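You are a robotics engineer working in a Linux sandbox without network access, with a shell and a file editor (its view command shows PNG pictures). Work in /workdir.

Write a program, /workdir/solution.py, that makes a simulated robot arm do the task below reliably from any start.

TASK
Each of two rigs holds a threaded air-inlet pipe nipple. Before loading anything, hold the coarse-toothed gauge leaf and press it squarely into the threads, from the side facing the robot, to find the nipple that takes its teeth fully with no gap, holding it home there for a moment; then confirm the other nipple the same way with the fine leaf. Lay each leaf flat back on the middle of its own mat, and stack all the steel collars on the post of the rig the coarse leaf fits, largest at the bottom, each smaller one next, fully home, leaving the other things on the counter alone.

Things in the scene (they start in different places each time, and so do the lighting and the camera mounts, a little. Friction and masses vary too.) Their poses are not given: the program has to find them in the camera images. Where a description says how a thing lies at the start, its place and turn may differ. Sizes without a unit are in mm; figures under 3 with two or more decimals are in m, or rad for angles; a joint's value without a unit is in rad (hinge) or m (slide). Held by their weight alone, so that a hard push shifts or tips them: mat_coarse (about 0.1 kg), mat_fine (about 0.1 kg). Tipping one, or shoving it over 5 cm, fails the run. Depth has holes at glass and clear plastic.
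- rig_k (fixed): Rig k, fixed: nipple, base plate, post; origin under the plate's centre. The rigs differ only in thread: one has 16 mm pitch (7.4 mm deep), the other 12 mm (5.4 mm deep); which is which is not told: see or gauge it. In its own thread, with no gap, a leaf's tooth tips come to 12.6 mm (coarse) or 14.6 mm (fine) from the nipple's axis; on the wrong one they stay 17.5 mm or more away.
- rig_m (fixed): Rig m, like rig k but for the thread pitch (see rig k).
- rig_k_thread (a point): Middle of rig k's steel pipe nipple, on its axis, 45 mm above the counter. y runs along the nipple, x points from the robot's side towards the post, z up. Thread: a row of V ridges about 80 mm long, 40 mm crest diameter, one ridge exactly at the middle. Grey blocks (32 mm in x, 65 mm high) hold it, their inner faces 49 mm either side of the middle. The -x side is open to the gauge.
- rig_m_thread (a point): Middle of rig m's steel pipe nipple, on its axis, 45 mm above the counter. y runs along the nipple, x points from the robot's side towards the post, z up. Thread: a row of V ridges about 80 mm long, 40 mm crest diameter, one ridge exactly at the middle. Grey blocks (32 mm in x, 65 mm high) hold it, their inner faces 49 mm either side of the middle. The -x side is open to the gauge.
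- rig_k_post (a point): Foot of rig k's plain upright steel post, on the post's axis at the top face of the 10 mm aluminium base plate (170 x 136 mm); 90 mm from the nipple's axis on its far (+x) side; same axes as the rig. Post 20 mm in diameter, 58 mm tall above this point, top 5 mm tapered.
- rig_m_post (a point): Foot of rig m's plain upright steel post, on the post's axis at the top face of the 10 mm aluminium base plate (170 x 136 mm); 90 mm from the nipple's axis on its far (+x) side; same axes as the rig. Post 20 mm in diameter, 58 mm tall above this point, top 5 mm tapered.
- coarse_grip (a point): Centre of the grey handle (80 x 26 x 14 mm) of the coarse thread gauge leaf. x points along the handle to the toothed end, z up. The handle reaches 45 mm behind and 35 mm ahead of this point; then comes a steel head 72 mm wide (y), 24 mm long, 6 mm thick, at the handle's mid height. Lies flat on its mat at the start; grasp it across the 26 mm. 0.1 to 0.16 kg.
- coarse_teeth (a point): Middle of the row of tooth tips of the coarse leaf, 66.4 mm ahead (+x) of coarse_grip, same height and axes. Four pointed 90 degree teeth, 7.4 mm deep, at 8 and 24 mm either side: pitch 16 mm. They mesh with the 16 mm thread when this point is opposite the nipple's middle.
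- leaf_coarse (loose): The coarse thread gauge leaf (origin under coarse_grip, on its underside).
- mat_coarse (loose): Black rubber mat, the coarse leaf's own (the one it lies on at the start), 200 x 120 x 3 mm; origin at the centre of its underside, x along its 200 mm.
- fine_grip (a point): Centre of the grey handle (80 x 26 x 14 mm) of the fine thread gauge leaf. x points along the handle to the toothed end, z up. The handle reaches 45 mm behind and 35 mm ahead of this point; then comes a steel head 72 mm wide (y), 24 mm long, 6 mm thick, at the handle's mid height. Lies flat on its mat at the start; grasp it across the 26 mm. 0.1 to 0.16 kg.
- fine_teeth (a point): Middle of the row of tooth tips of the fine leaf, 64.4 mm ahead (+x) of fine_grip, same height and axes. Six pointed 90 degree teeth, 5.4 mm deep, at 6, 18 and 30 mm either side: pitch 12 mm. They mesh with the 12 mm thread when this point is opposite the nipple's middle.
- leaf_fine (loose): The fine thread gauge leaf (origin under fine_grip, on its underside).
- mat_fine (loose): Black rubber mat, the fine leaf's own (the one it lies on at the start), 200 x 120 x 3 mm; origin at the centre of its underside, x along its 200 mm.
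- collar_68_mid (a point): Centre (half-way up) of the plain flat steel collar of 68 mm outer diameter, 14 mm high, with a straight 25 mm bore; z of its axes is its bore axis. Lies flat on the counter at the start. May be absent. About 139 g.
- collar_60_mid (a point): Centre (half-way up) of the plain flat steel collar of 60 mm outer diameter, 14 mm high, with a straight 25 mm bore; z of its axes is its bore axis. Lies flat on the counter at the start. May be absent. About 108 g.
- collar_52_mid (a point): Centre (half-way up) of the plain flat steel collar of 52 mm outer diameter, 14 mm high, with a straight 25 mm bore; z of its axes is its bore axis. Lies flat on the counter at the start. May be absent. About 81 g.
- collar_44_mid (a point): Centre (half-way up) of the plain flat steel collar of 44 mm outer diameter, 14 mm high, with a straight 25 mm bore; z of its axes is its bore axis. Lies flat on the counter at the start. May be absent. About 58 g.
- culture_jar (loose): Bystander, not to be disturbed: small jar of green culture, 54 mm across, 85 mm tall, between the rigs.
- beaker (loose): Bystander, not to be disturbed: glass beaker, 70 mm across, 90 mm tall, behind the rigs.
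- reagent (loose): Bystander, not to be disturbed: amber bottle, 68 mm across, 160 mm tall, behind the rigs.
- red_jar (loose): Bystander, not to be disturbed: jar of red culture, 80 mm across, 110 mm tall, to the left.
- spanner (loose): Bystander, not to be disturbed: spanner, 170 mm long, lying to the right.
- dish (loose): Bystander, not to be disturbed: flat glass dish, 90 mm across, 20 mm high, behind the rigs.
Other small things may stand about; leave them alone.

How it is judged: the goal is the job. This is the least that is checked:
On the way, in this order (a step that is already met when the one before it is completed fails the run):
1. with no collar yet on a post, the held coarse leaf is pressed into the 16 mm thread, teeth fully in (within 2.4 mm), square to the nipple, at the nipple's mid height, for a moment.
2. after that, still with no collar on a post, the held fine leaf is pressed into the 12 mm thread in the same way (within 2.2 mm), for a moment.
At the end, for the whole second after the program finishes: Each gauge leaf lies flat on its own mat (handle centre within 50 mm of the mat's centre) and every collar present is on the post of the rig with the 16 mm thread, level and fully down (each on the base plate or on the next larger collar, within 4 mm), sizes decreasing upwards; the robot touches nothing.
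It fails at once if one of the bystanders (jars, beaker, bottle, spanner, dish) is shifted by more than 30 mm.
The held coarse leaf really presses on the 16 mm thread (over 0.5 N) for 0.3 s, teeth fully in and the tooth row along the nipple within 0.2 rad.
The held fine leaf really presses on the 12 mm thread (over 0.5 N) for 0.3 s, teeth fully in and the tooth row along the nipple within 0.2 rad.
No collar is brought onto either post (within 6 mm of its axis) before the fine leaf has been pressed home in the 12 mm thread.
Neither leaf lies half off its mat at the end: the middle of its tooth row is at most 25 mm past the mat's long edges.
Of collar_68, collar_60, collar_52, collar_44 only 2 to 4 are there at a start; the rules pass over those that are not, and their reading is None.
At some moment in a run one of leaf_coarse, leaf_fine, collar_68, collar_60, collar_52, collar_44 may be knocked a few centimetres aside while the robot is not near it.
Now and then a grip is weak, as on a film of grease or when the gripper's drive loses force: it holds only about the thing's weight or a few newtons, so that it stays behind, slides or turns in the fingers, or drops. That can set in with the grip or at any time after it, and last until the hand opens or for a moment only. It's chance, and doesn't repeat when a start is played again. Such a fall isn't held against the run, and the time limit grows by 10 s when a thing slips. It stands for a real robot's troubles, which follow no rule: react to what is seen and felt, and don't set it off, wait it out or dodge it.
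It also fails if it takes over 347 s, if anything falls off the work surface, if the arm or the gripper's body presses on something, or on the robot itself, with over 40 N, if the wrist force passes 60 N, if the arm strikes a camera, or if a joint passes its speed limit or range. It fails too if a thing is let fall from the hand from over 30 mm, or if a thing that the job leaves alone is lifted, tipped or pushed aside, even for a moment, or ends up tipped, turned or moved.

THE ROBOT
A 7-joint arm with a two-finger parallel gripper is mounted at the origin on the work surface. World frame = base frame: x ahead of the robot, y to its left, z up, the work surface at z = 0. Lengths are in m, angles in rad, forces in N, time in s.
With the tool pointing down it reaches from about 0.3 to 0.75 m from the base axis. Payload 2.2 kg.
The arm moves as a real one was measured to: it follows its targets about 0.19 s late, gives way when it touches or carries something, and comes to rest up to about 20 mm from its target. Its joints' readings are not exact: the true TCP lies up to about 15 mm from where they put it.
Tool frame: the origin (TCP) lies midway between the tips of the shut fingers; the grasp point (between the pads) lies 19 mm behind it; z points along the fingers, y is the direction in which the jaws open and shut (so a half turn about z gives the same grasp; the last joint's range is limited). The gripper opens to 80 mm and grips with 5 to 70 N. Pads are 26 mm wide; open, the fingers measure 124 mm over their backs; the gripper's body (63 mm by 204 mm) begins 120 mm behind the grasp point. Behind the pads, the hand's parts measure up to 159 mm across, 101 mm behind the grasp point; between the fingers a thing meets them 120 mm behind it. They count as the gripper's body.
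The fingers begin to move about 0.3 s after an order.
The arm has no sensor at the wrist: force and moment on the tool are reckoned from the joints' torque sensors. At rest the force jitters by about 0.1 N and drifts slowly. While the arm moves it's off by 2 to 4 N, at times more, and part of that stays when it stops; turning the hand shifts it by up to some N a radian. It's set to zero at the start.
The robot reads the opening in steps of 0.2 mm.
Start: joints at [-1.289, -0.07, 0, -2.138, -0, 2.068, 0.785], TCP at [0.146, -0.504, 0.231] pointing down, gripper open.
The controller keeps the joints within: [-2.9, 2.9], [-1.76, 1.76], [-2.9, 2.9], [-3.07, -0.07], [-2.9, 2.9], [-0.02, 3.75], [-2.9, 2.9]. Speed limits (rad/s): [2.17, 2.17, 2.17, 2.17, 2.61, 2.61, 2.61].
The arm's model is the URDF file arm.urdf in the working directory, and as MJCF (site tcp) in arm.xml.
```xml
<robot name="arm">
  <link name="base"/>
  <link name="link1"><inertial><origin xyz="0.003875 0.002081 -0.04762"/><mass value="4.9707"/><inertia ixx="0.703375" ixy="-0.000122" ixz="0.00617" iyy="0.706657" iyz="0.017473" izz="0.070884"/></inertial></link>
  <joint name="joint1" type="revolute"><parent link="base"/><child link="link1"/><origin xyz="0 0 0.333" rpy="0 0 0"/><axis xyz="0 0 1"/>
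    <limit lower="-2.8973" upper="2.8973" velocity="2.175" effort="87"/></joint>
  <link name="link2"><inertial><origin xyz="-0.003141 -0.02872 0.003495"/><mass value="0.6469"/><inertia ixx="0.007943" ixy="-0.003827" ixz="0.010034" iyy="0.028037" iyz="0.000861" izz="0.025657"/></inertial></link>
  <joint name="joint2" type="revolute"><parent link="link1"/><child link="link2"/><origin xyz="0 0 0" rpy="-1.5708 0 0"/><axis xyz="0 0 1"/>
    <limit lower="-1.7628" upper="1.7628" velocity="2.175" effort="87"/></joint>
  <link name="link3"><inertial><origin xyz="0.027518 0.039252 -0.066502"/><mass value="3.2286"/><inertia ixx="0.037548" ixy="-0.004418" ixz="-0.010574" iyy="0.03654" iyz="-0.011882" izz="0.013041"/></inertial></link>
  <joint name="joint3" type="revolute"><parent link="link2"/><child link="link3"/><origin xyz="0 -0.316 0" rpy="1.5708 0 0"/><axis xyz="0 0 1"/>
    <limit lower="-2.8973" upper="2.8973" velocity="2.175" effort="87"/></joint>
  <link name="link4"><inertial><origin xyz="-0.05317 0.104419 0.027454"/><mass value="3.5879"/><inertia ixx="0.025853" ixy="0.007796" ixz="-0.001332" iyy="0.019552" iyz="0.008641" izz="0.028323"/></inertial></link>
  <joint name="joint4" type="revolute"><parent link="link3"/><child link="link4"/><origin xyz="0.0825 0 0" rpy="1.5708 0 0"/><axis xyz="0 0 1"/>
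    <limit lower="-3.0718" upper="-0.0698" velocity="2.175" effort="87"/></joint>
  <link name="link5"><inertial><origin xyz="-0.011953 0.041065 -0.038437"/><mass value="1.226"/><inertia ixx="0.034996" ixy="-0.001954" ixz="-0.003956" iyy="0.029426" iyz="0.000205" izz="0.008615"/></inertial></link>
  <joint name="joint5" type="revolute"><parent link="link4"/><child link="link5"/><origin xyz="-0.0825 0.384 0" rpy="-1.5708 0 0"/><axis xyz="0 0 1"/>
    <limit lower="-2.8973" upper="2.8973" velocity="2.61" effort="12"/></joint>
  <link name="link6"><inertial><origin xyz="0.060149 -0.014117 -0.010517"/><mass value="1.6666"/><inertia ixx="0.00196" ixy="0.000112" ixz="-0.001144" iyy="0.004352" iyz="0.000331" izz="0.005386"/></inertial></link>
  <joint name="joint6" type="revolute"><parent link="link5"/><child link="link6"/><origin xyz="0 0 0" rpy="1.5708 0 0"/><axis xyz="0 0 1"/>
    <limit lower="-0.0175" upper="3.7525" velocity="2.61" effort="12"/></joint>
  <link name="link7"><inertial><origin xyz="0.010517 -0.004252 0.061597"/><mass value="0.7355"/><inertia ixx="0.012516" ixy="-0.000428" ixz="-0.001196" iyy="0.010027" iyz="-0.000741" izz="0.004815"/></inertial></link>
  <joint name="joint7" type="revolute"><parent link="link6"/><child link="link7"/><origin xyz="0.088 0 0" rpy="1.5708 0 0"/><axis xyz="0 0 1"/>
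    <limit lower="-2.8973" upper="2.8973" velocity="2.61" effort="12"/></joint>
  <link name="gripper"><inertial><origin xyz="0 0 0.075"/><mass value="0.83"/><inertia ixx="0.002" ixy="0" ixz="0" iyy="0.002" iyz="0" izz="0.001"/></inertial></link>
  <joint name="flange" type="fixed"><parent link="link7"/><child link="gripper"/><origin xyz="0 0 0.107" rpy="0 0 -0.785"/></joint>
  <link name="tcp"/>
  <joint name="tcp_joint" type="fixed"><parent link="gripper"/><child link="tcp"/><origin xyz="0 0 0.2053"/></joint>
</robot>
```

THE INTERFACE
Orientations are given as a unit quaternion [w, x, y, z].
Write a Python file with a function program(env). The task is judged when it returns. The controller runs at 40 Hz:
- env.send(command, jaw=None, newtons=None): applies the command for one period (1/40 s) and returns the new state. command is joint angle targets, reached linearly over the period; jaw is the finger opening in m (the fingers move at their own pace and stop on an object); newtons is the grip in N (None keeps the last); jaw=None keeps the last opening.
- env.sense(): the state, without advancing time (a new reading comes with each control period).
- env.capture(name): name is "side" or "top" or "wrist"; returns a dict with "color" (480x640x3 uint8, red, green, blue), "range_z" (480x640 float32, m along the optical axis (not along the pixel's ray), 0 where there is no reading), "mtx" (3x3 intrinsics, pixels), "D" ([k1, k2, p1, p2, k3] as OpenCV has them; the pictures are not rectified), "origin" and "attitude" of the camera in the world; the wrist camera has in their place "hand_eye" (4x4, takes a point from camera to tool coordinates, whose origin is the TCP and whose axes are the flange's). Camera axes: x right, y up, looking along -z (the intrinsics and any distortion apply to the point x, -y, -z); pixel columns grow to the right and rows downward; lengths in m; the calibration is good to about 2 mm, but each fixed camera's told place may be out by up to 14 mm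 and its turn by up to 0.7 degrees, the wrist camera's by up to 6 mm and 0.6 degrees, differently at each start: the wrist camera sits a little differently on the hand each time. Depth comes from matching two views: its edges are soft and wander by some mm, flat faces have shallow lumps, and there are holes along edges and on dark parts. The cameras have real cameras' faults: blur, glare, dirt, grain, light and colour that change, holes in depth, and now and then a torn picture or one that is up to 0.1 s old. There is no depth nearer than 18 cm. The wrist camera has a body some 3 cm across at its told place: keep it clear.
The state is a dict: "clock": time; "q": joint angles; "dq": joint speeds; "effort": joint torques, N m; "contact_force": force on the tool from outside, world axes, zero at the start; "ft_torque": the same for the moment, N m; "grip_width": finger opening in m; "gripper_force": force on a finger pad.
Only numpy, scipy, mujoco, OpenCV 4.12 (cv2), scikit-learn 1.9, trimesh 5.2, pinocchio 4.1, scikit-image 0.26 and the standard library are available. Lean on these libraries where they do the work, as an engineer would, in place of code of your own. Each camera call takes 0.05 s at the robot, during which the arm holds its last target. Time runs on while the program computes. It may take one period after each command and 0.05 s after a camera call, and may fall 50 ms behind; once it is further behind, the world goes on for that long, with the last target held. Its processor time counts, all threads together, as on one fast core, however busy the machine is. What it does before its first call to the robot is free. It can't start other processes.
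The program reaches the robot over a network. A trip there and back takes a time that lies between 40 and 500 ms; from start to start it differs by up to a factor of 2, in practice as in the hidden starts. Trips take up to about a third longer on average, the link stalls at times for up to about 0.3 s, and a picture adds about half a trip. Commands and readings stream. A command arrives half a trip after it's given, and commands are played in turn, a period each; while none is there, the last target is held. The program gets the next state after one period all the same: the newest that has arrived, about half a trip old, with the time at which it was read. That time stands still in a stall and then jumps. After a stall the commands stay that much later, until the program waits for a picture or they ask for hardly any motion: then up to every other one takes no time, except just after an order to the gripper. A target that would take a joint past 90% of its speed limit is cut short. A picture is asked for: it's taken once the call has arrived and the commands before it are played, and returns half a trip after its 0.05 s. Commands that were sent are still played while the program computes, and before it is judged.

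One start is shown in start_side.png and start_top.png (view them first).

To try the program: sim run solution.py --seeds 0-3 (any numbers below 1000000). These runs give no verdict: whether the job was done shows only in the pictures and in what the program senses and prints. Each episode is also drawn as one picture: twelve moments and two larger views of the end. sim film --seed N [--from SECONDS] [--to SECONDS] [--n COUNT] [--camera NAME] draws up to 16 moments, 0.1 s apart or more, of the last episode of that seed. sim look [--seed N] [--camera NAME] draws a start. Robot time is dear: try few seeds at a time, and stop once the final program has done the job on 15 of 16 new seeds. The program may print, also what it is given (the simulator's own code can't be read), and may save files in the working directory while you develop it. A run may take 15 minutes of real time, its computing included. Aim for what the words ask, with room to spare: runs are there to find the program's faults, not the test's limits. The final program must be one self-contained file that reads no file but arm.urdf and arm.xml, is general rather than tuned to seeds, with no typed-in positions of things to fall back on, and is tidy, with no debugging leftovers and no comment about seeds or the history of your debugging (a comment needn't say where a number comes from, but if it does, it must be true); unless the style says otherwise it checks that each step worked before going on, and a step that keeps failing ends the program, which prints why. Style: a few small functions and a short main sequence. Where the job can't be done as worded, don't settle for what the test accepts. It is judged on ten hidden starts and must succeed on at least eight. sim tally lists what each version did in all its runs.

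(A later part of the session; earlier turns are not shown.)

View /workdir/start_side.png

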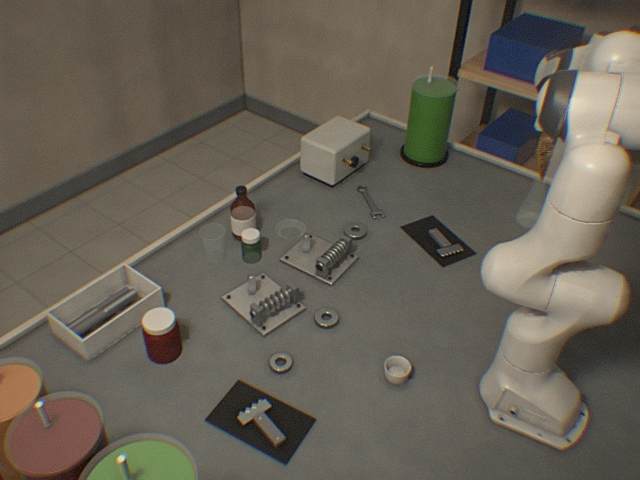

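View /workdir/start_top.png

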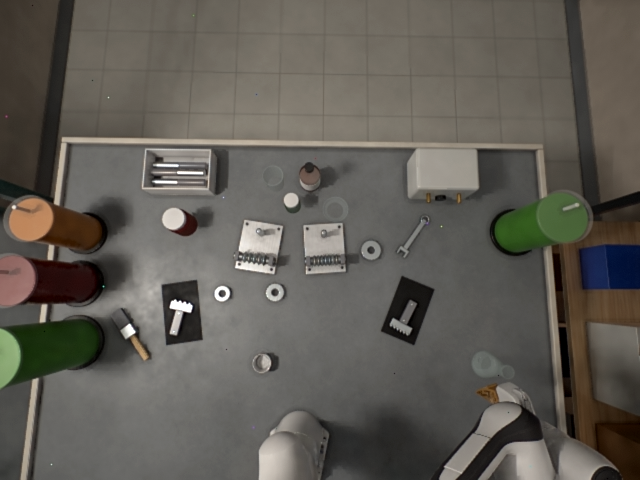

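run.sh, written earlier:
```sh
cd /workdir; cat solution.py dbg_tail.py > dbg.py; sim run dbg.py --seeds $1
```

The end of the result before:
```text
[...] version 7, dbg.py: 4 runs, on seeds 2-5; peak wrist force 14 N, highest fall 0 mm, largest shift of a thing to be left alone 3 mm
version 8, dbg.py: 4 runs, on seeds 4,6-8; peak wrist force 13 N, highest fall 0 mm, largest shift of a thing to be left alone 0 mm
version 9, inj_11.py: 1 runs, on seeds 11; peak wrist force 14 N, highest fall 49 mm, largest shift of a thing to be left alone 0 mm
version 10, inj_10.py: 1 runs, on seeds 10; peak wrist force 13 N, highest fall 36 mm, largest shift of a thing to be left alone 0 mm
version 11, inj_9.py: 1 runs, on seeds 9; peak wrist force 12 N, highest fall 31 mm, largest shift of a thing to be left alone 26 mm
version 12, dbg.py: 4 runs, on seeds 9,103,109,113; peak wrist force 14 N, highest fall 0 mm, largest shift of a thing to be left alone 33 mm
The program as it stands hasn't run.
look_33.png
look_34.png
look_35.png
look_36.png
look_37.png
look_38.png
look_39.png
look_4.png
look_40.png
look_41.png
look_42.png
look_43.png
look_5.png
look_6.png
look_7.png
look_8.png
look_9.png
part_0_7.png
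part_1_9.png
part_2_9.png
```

```bash
cd /workdir && sed -n 355,655p solution.py
```

```bash
cd /workdir && cat t8.py; cat run.sh; cat dbg_tail.py; sim film --seed 113 --from 34 --to 52 --n 12 --camera top; sim look --seed 113 --camera top; sim --help
```

```text
        now_tcp, now_axes = self.tool(joints)
        return np.r_[tcp - now_tcp, Rotation.from_matrix(axes @ now_axes.T).as_rotvec()]

    def offset_for(self, jacobian, torques):
        """The change of joint targets that yields these torques, by a rough model of the arm's springs."""
        springs = np.diag([40, 30, 50, 25, 35, 28, 10]) + jacobian.T @ np.diag([300] * 3 + [18] * 3) @ jacobian
        return np.linalg.solve(springs, torques)

    def solve(self, tcp, axes, seed):
        """Joints for a tool pose; the elbow swings aside only where the last joint runs out of range."""
        weight, elbow = np.r_[1, 1, 1, 0.3, 0.3, 0.3], 0.002 * np.eye(7)[2]
        result = least_squares(lambda q: np.r_[weight * self.miss(q, tcp, axes), elbow @ q],
                               np.clip(seed, self.low + 1e-3, self.high - 1e-3),
                               lambda q: np.vstack([-weight[:, None] * self.jacobian(q), elbow]),
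                               bounds=(self.low, self.high), method="dogbox", max_nfev=30)
        require(abs(result.fun[:6]).max() < 3 * MM, "a pose is out of the arm's reach")
        return result.x


def bearing(pose):
    return np.arctan2(pose[1], pose[0])


def twist(pose):
    """The hand's yaw against its bearing from the base, in the one turn that the wrist can follow."""
    return wrap(pose[3] - bearing(pose), -2.1)


def on_the_way(start, goal, share):
    """A pose on the straight line between two, bent outwards where that would pass close to the base."""
    place = start[:3] + share * (goal[:3] - start[:3])
    nearest = min(0.42, np.linalg.norm(start[:2]), np.linalg.norm(goal[:2]))
    place[:2] *= max(1, nearest / np.linalg.norm(place[:2]))
    return np.r_[place, bearing(place) + twist(start) + share * (twist(goal) - twist(start))]


class Robot:
    """Moves the hand between poses, trimming away the soft arm's sag and friction lag."""

    LAG = 13  # periods from a command to the reading of its effect
    FRICTION = np.array([0.42, 0.31, 0.31, 0.55, 0.37, 0.58, 0.3])  # N m, about half the joints' own: more would hunt
    SPEEDS = np.array([1.1] * 4 + [1.3] * 3)  # rad/s on average over a move

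    def __init__(self, env):
        self.env, self.arm = env, Kinematics()
        self.state = env.sense()
        self.joints = np.array(self.state["q"])
        self.trail = deque([self.joints], self.LAG)
        self.forces = deque([self.state["contact_force"]], 6)
        self.trim, self.sliding, self.error = np.zeros(7), np.zeros(7), np.zeros(6)
        self.goal = hand_pose(*self.arm.tool(self.joints))
        self.tilt, self.rise = np.eye(3), 0.0  # what the last picture showed the joint readings to be out by
        self.camera = None
        self.jaw, self.held_width = OPEN, None
        self.first_grasps, self.parking = {}, None  # hand poses at which parts can be put down again

    @property
    def hand(self):
        tcp, axes = self.arm.tool(self.state["q"])
        return hand_pose(tcp - (0, 0, self.rise), self.tilt @ axes)

    @property
    def force(self):
        return np.mean(self.forces, axis=0)

    @property
    def velocity(self):
        return self.arm.jacobian(self.state["q"])[:3] @ self.state["dq"]

    def step(self, joints, steer=None):
        """One period. `steer` projects onto the directions to correct; without it the trim fades."""
        jacobian, wanted = self.arm.jacobian(self.state["q"]), (joints - self.joints) / DT
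        if steer is None:
            self.trim = 0.95 * self.trim
        else:
            error = np.r_[np.clip(steer @ self.error[:3], -6 * MM, 6 * MM), self.error[3:]]
            gain = np.where(abs(jacobian @ self.state["dq"]) > np.repeat((2 * MM, 0.01), 3), 0.9, 2.5)  # more when stuck
            inverse = np.linalg.pinv(jacobian)
            self.trim = np.clip(self.trim + DT * inverse @ (gain * error), -0.1, 0.1)
            wanted = wanted + 2 * inverse @ error
        self.sliding = np.clip(self.sliding + 0.2 * np.clip(wanted / 0.005, -1, 1) ** 3, -1, 1)
        target = joints + self.trim + self.arm.offset_for(jacobian, self.FRICTION * self.sliding)
        self.state = self.env.send(np.clip(target, self.arm.low - 0.08, self.arm.high + 0.08), jaw=self.jaw, newtons=GRIP)
        self.joints = joints
        self.trail.append(joints)
        self.forces.append(self.state["contact_force"])
        self.error = self.arm.miss(self.state["q"], *self.arm.tool(self.trail[0]))
        require(steer is None or np.linalg.norm(self.force) < 30, "the hand ran into something")
        if self.held_width and self.state["grip_width"] < self.jaw + 3 * MM:
            self.jaw, self.held_width = min(self.held_width + 12 * MM, OPEN), None
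            raise StepFailed("the part slipped from the fingers")

    def move(self, goal, speed=0.3, steer=None, stop=None):
        """Go directly to a pose; returns whether `stop` ended the move early."""
        start, length = self.goal, np.linalg.norm(goal[:3] - self.goal[:3])
        shares = np.linspace(0, 1, 2 + int(length / 0.04 + abs(twist(goal) - twist(start)) / 0.25))
        joints = [self.joints]
        for pose in (on_the_way(start, goal, share) for share in shares[1:]):
            joints.append(self.arm.solve(pose[:3] + (0, 0, self.rise), self.tilt.T @ turn(pose[3]) @ UPRIGHT_TO_TOOL, joints[-1]))
        path = CubicSpline(shares, joints)
        quickest = (abs(path(np.linspace(0, 1, 50), 1)) / self.SPEEDS).max()
        seconds = max(length / speed, quickest, 0.75 * quickest ** 0.5, 0.2)
        for time in np.linspace(0, 1, int(seconds / DT) + 1)[1:]:
            share = time if stop else time * time * (3 - 2 * time)
            self.goal = on_the_way(start, goal, share)
            self.step(path(share), steer)
            if stop and stop():
                return True
        return False

    def travel(self, goal):
        """Go up, across and down to a pose."""
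        if apart(goal, self.goal) > 15 * MM or abs(wrap(goal[3] - self.goal[3])) > 0.2:
            if self.goal[2] < CARRY - 5 * MM:
                self.move(at_height(self.goal, CARRY), 0.2)
            self.move(at_height(goal, max(goal[2], CARRY)))
        if np.linalg.norm(goal[:3] - self.goal[:3]) > MM:
            self.move(goal, 0.1, LEVEL)

    def push(self, direction, distance, steer, newtons=7.0, speed=0.02):
        """Advance until something resists; returns whether it did."""
        free = self.force

        def resisted():
            return (free - self.force) @ direction > newtons and self.velocity @ direction < speed / 3

        return self.move(self.goal + np.r_[direction * distance, 0], speed, steer, resisted)

    @contextmanager
    def bearing_on(self, direction, free):
        """Build up a level force until the reading has risen well above `free`, then keep it at the goal's height."""
        jacobian, upright, unloaded = self.arm.jacobian(self.joints), STEER - LEVEL, self.trim
        per_newton = self.arm.offset_for(jacobian, jacobian[:3].T @ direction)
        for _ in range(70):
            if (free - self.force) @ direction > 5:
                break
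            self.trim = self.trim + 0.2 * per_newton
            self.step(self.joints, upright)
        for count in range(100):
            self.step(self.joints, upright)
            if count > 20 and abs(self.error[2]) < MM:
                break
        self.hold(0.4)
        yield
        self.trim = unloaded

    def hold(self, seconds):
        """Stand still, leaving it to the joints' friction."""
        trim = self.trim
        for _ in range(round(seconds / DT)):
            self.step(self.joints)
            self.trim, self.sliding = trim, 0.8 * self.sliding

    def settle(self, within=MM, turned=0.02, patience=4.0):
        """Hold the goal until the hand is at rest on it."""
        calm = 0
        for count in range(round(patience / DT)):
            self.step(self.joints, STEER)
            near = abs(self.error[:3]).max() < within and abs(self.error[3:]).max() < turned
            calm = calm + 1 if near and np.linalg.norm(self.velocity) < 4 * MM and count > self.LAG - 4 else 0
            if calm == 3:
                return
        require(abs(self.error[:3]).max() < within + 3 * MM, "the hand does not reach its goal")

    def set_jaw(self, opening):
        """Move the fingers and wait for them to stop; returns the opening they stop at."""
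        self.jaw, self.held_width = min(opening, OPEN), None
        self.hold(0.6)
        for _ in range(20):
            before = self.state["grip_width"], self.state["clock"]
            self.hold(0.125)
            if abs(self.state["grip_width"] - before[0]) < 0.3 * MM and self.state["clock"] > before[1] + 0.05:
                break
        return self.state["grip_width"]

    def snapshot(self):
        """A wrist picture taken at rest, with the tool's place and axes and the fingers' opening."""
        for _ in range(40):
            if np.array_equal(self.trail[0], self.joints) and np.linalg.norm(self.velocity) < 4 * MM:
                break
            self.hold(2 * DT)
        picture = self.env.capture("wrist")
        self.state = self.env.sense()
        return picture, *self.arm.tool(self.state["q"]), self.state["grip_width"]

    def look(self):
        view = View(self.camera, *self.snapshot())
        self.tilt, self.rise = view.tilt, view.rise
        return view


# ---------------------------------------------------------------- finding things

# A part's `face` is a flat piece of its top, `top` above its underside, and centred `face_x` ahead of its origin.
Part = namedtuple("Part", "name width relief turns outline face top face_x")
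LEAF_TURNS = tuple(np.arange(0, 2 * np.pi, 0.175))
RIG_TURNS = tuple(np.linspace(-0.6, 0.6, 13))
MAT_TURNS = tuple(np.arange(0, np.pi, 0.13))


def leaf_part(thread):
    return Part(f"{thread.name} leaf", HANDLE, leaf_relief, LEAF_TURNS, leaf_outline(thread),
                partial(box, x0=35 * MM, x1=59 * MM, half_width=36 * MM), HEAD_TOP, 47 * MM)


def collar_part(diameter):
    return Part(f"{diameter / MM:.0f} mm collar", diameter, collar_relief(diameter), (0.0,), collar_outline(diameter),
                partial(ring, diameter), THICK, 0.0)


def measure(view, part, guess, leeway=14 * MM):
    """A part's pose near a guess, its height taken at its face, and the face's two slopes."""
    pose, slopes = guess, np.zeros(2)
    for _ in range(2):
        face = view.surface(pose, lambda p: (part.face(p) < -3 * MM) & (abs(p[:, 2] - part.top) < leeway))
        if len(face) > 30:
            basis = np.c_[face[:, :2] - (part.face_x, 0), np.ones(len(face))]
            plane = least_squares(lambda c: basis @ c - face[:, 2], (0, 0, np.median(face[:, 2])), lambda c: basis,
                                  loss="cauchy", f_scale=MM, x_scale="jac").x
            pose, slopes = shifted(pose, z=plane[2] - part.top), plane[:2]
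        pose, agreement = view.fit(part.outline, pose)
    require(agreement > 50 * MM, f"the {part.name} is not where it should be")
    return pose, slopes


def measure_rig(view, thread, guess):
    pose, agreement = view.fit(rig_outline(thread), guess)
    require(agreement > 100 * MM, "the rig is not seen clearly")
    return pose


def distinct(found, spacing):
    """The best-scoring of each cluster of (score, pose, ...) entries, best first."""
    kept = []
    for entry in sorted(found, key=lambda entry: -entry[0]):
        if all(apart(entry[1], other[1]) > spacing for other in kept):
            kept.append(entry)
    return kept


class Survey:
    """Pictures taken in a sweep over the arm's reach, and searches in them."""

    def __init__(self, robot):
        robot.jaw = OPEN
        shots = []
        for angle in np.linspace(1, -1, 7) * np.copysign(1, bearing(robot.goal)):
            robot.travel(np.array([0.5 * np.cos(angle), 0.5 * np.sin(angle), 0.4, angle]))
            shots.append(robot.snapshot())
        if robot.camera is None:
            camera = Camera(shots[0][0])
            place = np.nanmedian([camera.place_from_fingertips(shot[0], shot[3]) for shot in shots], axis=0)
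            require(np.linalg.norm(place - camera.place) < 14 * MM, "the fingertips are not seen where they should be")
            camera.place, robot.camera = place, camera
        self.views = [View(robot.camera, *shot) for shot in shots]
        self.maps = [HeightMap(view) for view in self.views]

    def search(self, relief, turns, least, **options):
        return [(score, pose, view) for view, heights in zip(self.views, self.maps)
                for score, pose in heights.search(relief, turns, **options)
                if score > least and 0.28 < np.linalg.norm(pose[:2]) < 0.8]

    def pair(self, name, relief, turns, outline, z):
        """The two likely places whose edges agree best with an outline."""
        found = distinct(self.search(relief, turns, 0.66), 80 * MM)[:4]
        require(len(found) >= 2, f"two {name} are not found")
        fits = [view.fit(outline, at_height(pose, z)) for _, pose, view in found]
        return [pose for pose, _ in sorted(fits, key=lambda fit: -fit[1])[:2]]

    def rigs(self):
        return self.pair("rigs", rig_relief, RIG_TURNS, rig_outline(FINE), 0.0)

    def leaves(self):
        return self.pair("leaves", leaf_relief, LEAF_TURNS, leaf_outline(FINE), MAT_TOP)

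    def mats(self, leaves):
        found = distinct(self.search(mat_relief, MAT_TURNS, 0.5, ceiling=MAT_TOP), 80 * MM)
        mats = [next((pose for _, pose, _ in found if apart(pose, leaf) < 0.1), None) for leaf in leaves]
        require(all(mat is not None for mat in mats), "a leaf's mat is not found")
        return [np.r_[mat[:2], MAT_TOP, (mat[3] - bearing(mat) + np.pi / 2) % np.pi - np.pi / 2 + bearing(mat)] for mat in mats]

    def tall_things(self):
        """The tops of all that stands high enough to meet a carried part, each from a view close above it."""
        tops = []
        for view, heights in zip(self.views, self.maps):
            smooth = ndimage.median_filter(heights.heights, 3)
            lateral = local(view.hand, np.dstack([heights.xy, smooth]))[..., 1]
            tall = (smooth > 26 * MM) & (heights.gap < 1.5) & (abs(lateral) < 0.13)
            tops.append(np.c_[heights.xy[tall], smooth[tall]])
        return np.vstack(tops)

    def collars(self):
        """Poses of the collars that lie loose, by diameter."""
        found = [(*entry, size) for size in COLLARS for entry in self.search(collar_relief(size), (0.0,), 0.7)]
        collars = {}
        for _, pose, view, _ in distinct(found, 35 * MM):
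            top, bore = (np.median(view.surface(pose, lambda p: distance(p) < -3 * MM)[:, 2])
                         for distance in (partial(ring, COLLARS[-1]), partial(disc, diameter=BORE)))
            if abs(top - bore - THICK) < 5 * MM and bore < PLATE_TOP + 6 * MM:
                fits = [view.fit(collar_outline(size), at_height(pose, top - THICK)) for size in COLLARS]
                best = np.argmax([agreement / (size + BORE) for (_, agreement), size in zip(fits, COLLARS)])
```

```text
from vw import *
import glob,os,re
for tag in sorted(os.listdir('d')):
    if not os.path.exists(f'd/{tag}/log') or tag=='2264319': continue
    L=open(f'd/{tag}/log').read(); m=re.search(r'tell_apart (.*)',L).group(1)
    rigs=[P(*map(float,x.split())) for x in re.findall(r'\[(.*?)\]',m)]
    place=pickle.load(open(f'd/{tag}/8.pkl','rb'))[4]; out=[]
    for n in range(1,6):
        p,tcp,axes,w,_=pickle.load(open(f'd/{tag}/{n}.pkl','rb')); p['range_z']=np.float32(p['range_z']/2e4); cam=Camera(p); cam.place=place; v=View(cam,p,tcp,axes,w)
        q=v.points[v.known]; q=q[(abs(q[:,2]-.086)<.006)&(abs(q[:,1])<.3)&(q[:,0]<.74)]
        if len(q)>1200: c=np.median(q,0); out.append((np.linalg.norm(c[:2]-v.origin[:2]),c))
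    if out: c=min(out,key=lambda x:x[0])[1]; print(tag,(c*1e3).round(),[(local(r,c)[:2]*1e3).round() for r in rigs])
cd /workdir; cat solution.py dbg_tail.py > dbg.py; sim run dbg.py --seeds $1


# ======== debug
import pickle, time, os
np.set_printoptions(precision=1, suppress=True, linewidth=200)
_R = []; _L = []; _TAG = str(time.time_ns() // 1000 % 10**10); _N = [0]
def _f(x):
    if isinstance(x, np.ndarray) and x.shape == (4,): return f"[{x[0]*1e3:.1f} {x[1]*1e3:.1f} {x[2]*1e3:.1f} {x[3]:.3f}]"
    if isinstance(x, (tuple, list)): return "(" + " ".join(map(_f, x)) + ")"
    if isinstance(x, dict): return "{" + " ".join(f"{getattr(k,'name',k)}:{_f(v)}" for k, v in x.items()) + "}"
    if isinstance(x, (float, np.floating)): return f"{x:.3f}"
    if isinstance(x, (View, Survey)): return "view"
    return str(x)
def _log(*a): _L.append(f"{_R[0].state['clock']:6.1f} " + " ".join(map(_f, a)))
def _wrap(o, n, extra=None):
    g = o[n] if isinstance(o, dict) else getattr(o, n)
    def w(*a, **k):
        t = _R[0].state['clock']
        try: r = g(*a, **k)
        except StepFailed as e: _log(n, 'FAIL', e, _R[0].hand); raise
        _log(n, r, f"dt={_R[0].state['clock']-t:.1f}", *(extra(*a) if extra else ())); return r
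    if isinstance(o, dict): o[n] = w
    else: setattr(o, n, w)
_i = Robot.__init__
def _init(s, env): _i(s, env); _R.append(s)
Robot.__init__ = _init
_s = Robot.snapshot
def _snap(s):
    r = _s(s); p = dict(r[0]); p['color'] = p['color'][::2, ::2].copy(); p['range_z'] = np.uint16(p['range_z'] * 2e4)
    os.makedirs(f'd/{_TAG}', exist_ok=True)
    pickle.dump((p, *r[1:], s.camera and s.camera.place), open(f'd/{_TAG}/{_N[0]}.pkl', 'wb')); _log('pic', _N[0]); _N[0] += 1; return r
Robot.snapshot = _snap
_e = lambda r, *a: (r.hand, str(r.error[:3] * 1e3), str(r.error[3:] * 1e3), 'F', str(r.force), r.state['grip_width'], round(r.state['gripper_force'], 1))
for n in ('settle', 'push', 'set_jaw'): _wrap(Robot, n, _e)
_wrap(View, 'fit')
for n in ('measure', 'in_hand', 'choose_grasp', 'choose_entry', 'tell_apart', 'pick_up', 'press_home', 'thread_onto_post', 'lay_on_mat', 'check_stack', 'empty_hand'): _wrap(globals(), n)
for n in ('pair', 'mats', 'collars'): _wrap(Survey, n)
_c = clearance; _C = []
def clearance(*a):
    r = _c(*a); _C.append(round(r * 1e3)); return r
def _wc(n):
    g = globals()[n]
    def w(*a):
        _C.clear(); r = g(*a); _log(n, 'room', str(_C)); return r
    globals()[n] = w
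_wc('choose_grasp'); _wc('choose_entry')
_d = distinct
def distinct(f, s):
    r = _d(f, s); _log('distinct', [e[:2] for e in r[:6]]); return r
_T = []; _st = Robot.step
def _step(s, j, steer=None):
    try: _st(s, j, steer)
    finally: _T.append(np.r_[s.state['clock'], s.goal, s.error, s.state['contact_force'], s.state['grip_width'], s.state['gripper_force'], s.state['q'], s.trim, -1 if steer is None else np.trace(steer)])
Robot.step = _step
_p = program
def program(env):
    print('TAG', _TAG)
    try: _p(env)
    finally: np.save(f'd/{_TAG}/T.npy', _T); open(f'd/{_TAG}/log', 'w').write("\n".join(_L))
picture: /workdir/pics/part_3_113.png
picture: /workdir/pics/look_44.png
usage: sim [-h] {run,look,film,tally} ...

positional arguments:
  {run,look,film,tally}

options:
  -h, --help            show this help message and exit
```

View /workdir/pics/part_3_113.png

View /workdir/pics/look_44.png

```bash
cd /workdir && python t8.py; cat vw.py; grep -n -e "pic" -e "pair" d/8207740995/log | head -90 | cut -c1-60 | tr '\n' ';'
```

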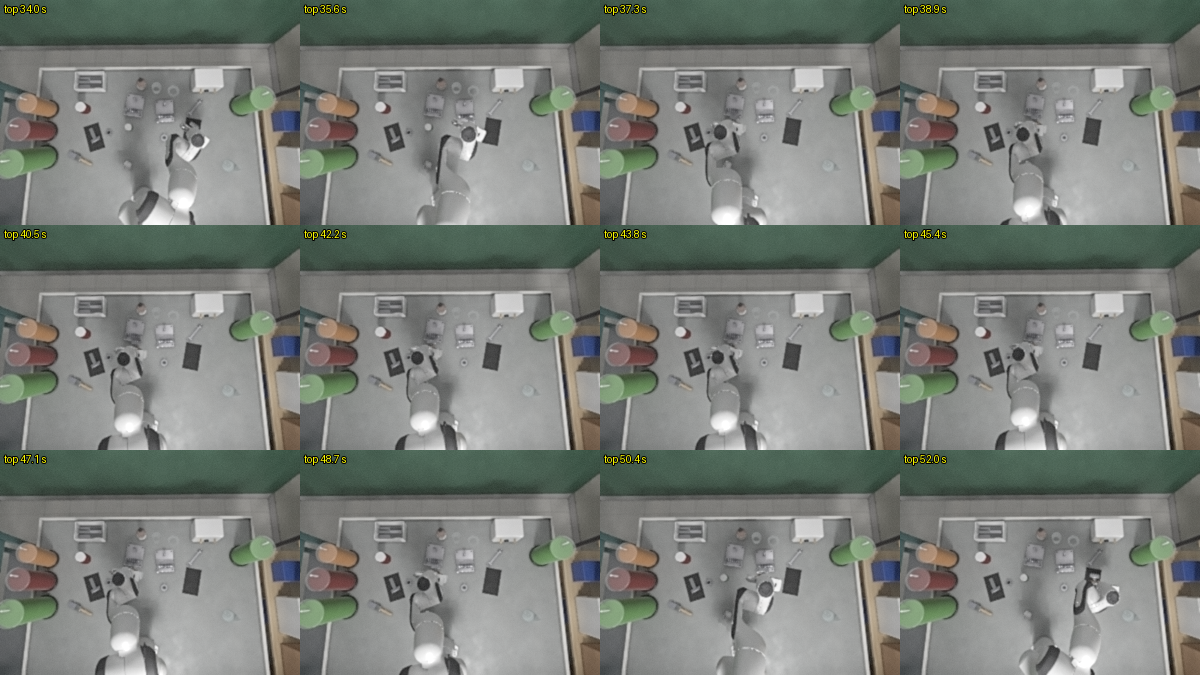

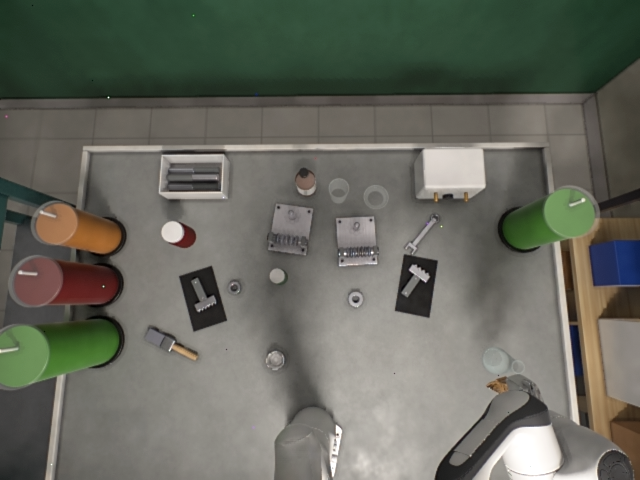

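```text
2254123 [644. -37.  85.] [array([   9., -141.]), array([163., 136.])]
2259220 [644. -37.  85.] [array([   9., -141.]), array([163., 136.])]
2264322 [642. -27.  85.] [array([ 162., -127.]), array([ 69., 150.])]
6969800661 [613. -16.  85.] [array([  53., -143.]), array([ 73., 257.])]
6969802072 [529.  50.  85.] [array([ -41., -138.]), array([-24., 138.])]
6969803070 [636. -17.  85.] [array([   2., -140.]), array([ 77., 131.])]
6969803777 [571.   3.  85.] [array([  11., -231.]), array([-37., 130.])]
7442903701 [470. -83.  85.] [array([ -82., -171.]), array([-133.,   33.])]
7442963532 [604.   5.  85.] [array([  44., -260.]), array([ -8., 177.])]
7442992204 [614. -21.  85.] [array([  38., -134.]), array([ 47., 199.])]
8207740995 [501. 112.  85.] [array([-128.,   13.]), array([-64., 275.])]
8208544723 [470. -83.  85.] [array([ -81., -172.]), array([-132.,   33.])]
8209045663 [522.  49.  85.] [array([-103.,  -61.]), array([-38., 136.])]
from solution import *
import pickle,sys
np.set_printoptions(precision=4,suppress=True,linewidth=200)
def load(tag,n):
    p,tcp,axes,w,place=pickle.load(open(f'd/{tag}/{n}.pkl','rb')); p['range_z']=np.float32(p['range_z']/2e4); p['color']=cv2.resize(p['color'],(640,480))
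    cam=Camera(p)
    if place is not None: cam.place=place
    return p,View(cam,p,tcp,axes,w)
def overlay(v,outline,pose,im):
    for cut,levels,dist in outline:
        r=v.points-v.origin; d=np.min([dist(local(pose,v.origin+r*((pose[2]+z-v.origin[2])/r[...,2:]))) for z in levels],0)
        im[abs(d)<.0002]=(255,255,255)
def hv(v,top=.1): return cv2.applyColorMap(np.uint8(np.clip((v.points[...,2]+.005)/top,0,1)*255*v.known),cv2.COLORMAP_TURBO)
def P(*a): return np.array(a)*[1e-3,1e-3,1e-3,1]
if __name__=='__main__':
    o=[]
    for n in sys.argv[2:]:
        p,v=load(sys.argv[1],n); o.append(np.vstack([p['color'][...,::-1],hv(v)]))
    cv2.imwrite('m.png',np.hstack(o))
1:   3.4 pic 0;2:   4.8 pic 1;3:   6.2 pic 2;4:   7.4 pic 3;5:   8.9 pic 4;6:  10.1 pic 5;7:  11.5 pic 6;11:  11.5 pair ([468.8 -345.1 3.0 5.645] [457.3 387.0 3.0 3.;18:  11.5 pair ([579.3 -162.8 0.0 0.045] [625.9 79.2 0.0 -0.;29:  16.2 pic 7;33:  18.0 pic 8;38:  19.8 pic 9;42:  22.8 pic 10;47:  25.8 pic 11;54:  27.9 pic 12;61:  34.0 pic 13;66:  34.0 pick_up [-9.1 0.1 -3.4 -0.003] dt=11.2;69:  37.4 pic 14;76:  40.2 pic 15;83:  46.9 pic 16;91:  57.1 pic 17;96:  60.3 pic 18;103:  65.3 pic 19;110:  71.3 pic 20;115:  71.3 pick_up [-6.7 0.2 -3.8 0.000] dt=14.2;118:  76.1 pic 21;125:  79.8 pic 22;132:  87.0 pic 23;140:  96.9 pic 24;145:  99.0 pic 25;146: 100.2 pic 26;147: 101.8 pic 27;148: 103.4 pic 28;149: 104.9 pic 29;150: 106.4 pic 30;151: 107.8 pic 31;165: 107.8 pair ([428.0 370.8 3.0 0.244] [456.6 -364.7 3.0 6;166: 110.5 pic 32;173: 112.7 pic 33;180: 117.6 pic 34;185: 117.6 pick_up [-2.4 -0.1 -4.9 0.340] dt=9.8;186: 121.1 pic 35;193: 125.3 pic 36;204: 136.6 pic 37;209: 138.6 pic 38;216: 140.8 pic 39;223: 145.4 pic 40;228: 145.4 pick_up [-1.0 0.1 -3.9 -0.525] dt=8.8;229: 148.6 pic 41;236: 149.9 pic 42;247: 158.6 pic 43;252: 161.5 pic 44;253: 162.9 pic 45;254: 164.4 pic 46;255: 165.9 pic 47;256: 167.7 pic 48;257: 169.2 pic 49;258: 170.7 pic 50;264: 170.7 pair ([456.3 -365.0 3.0 6.131] [427.8 369.5 3.0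 0;
```

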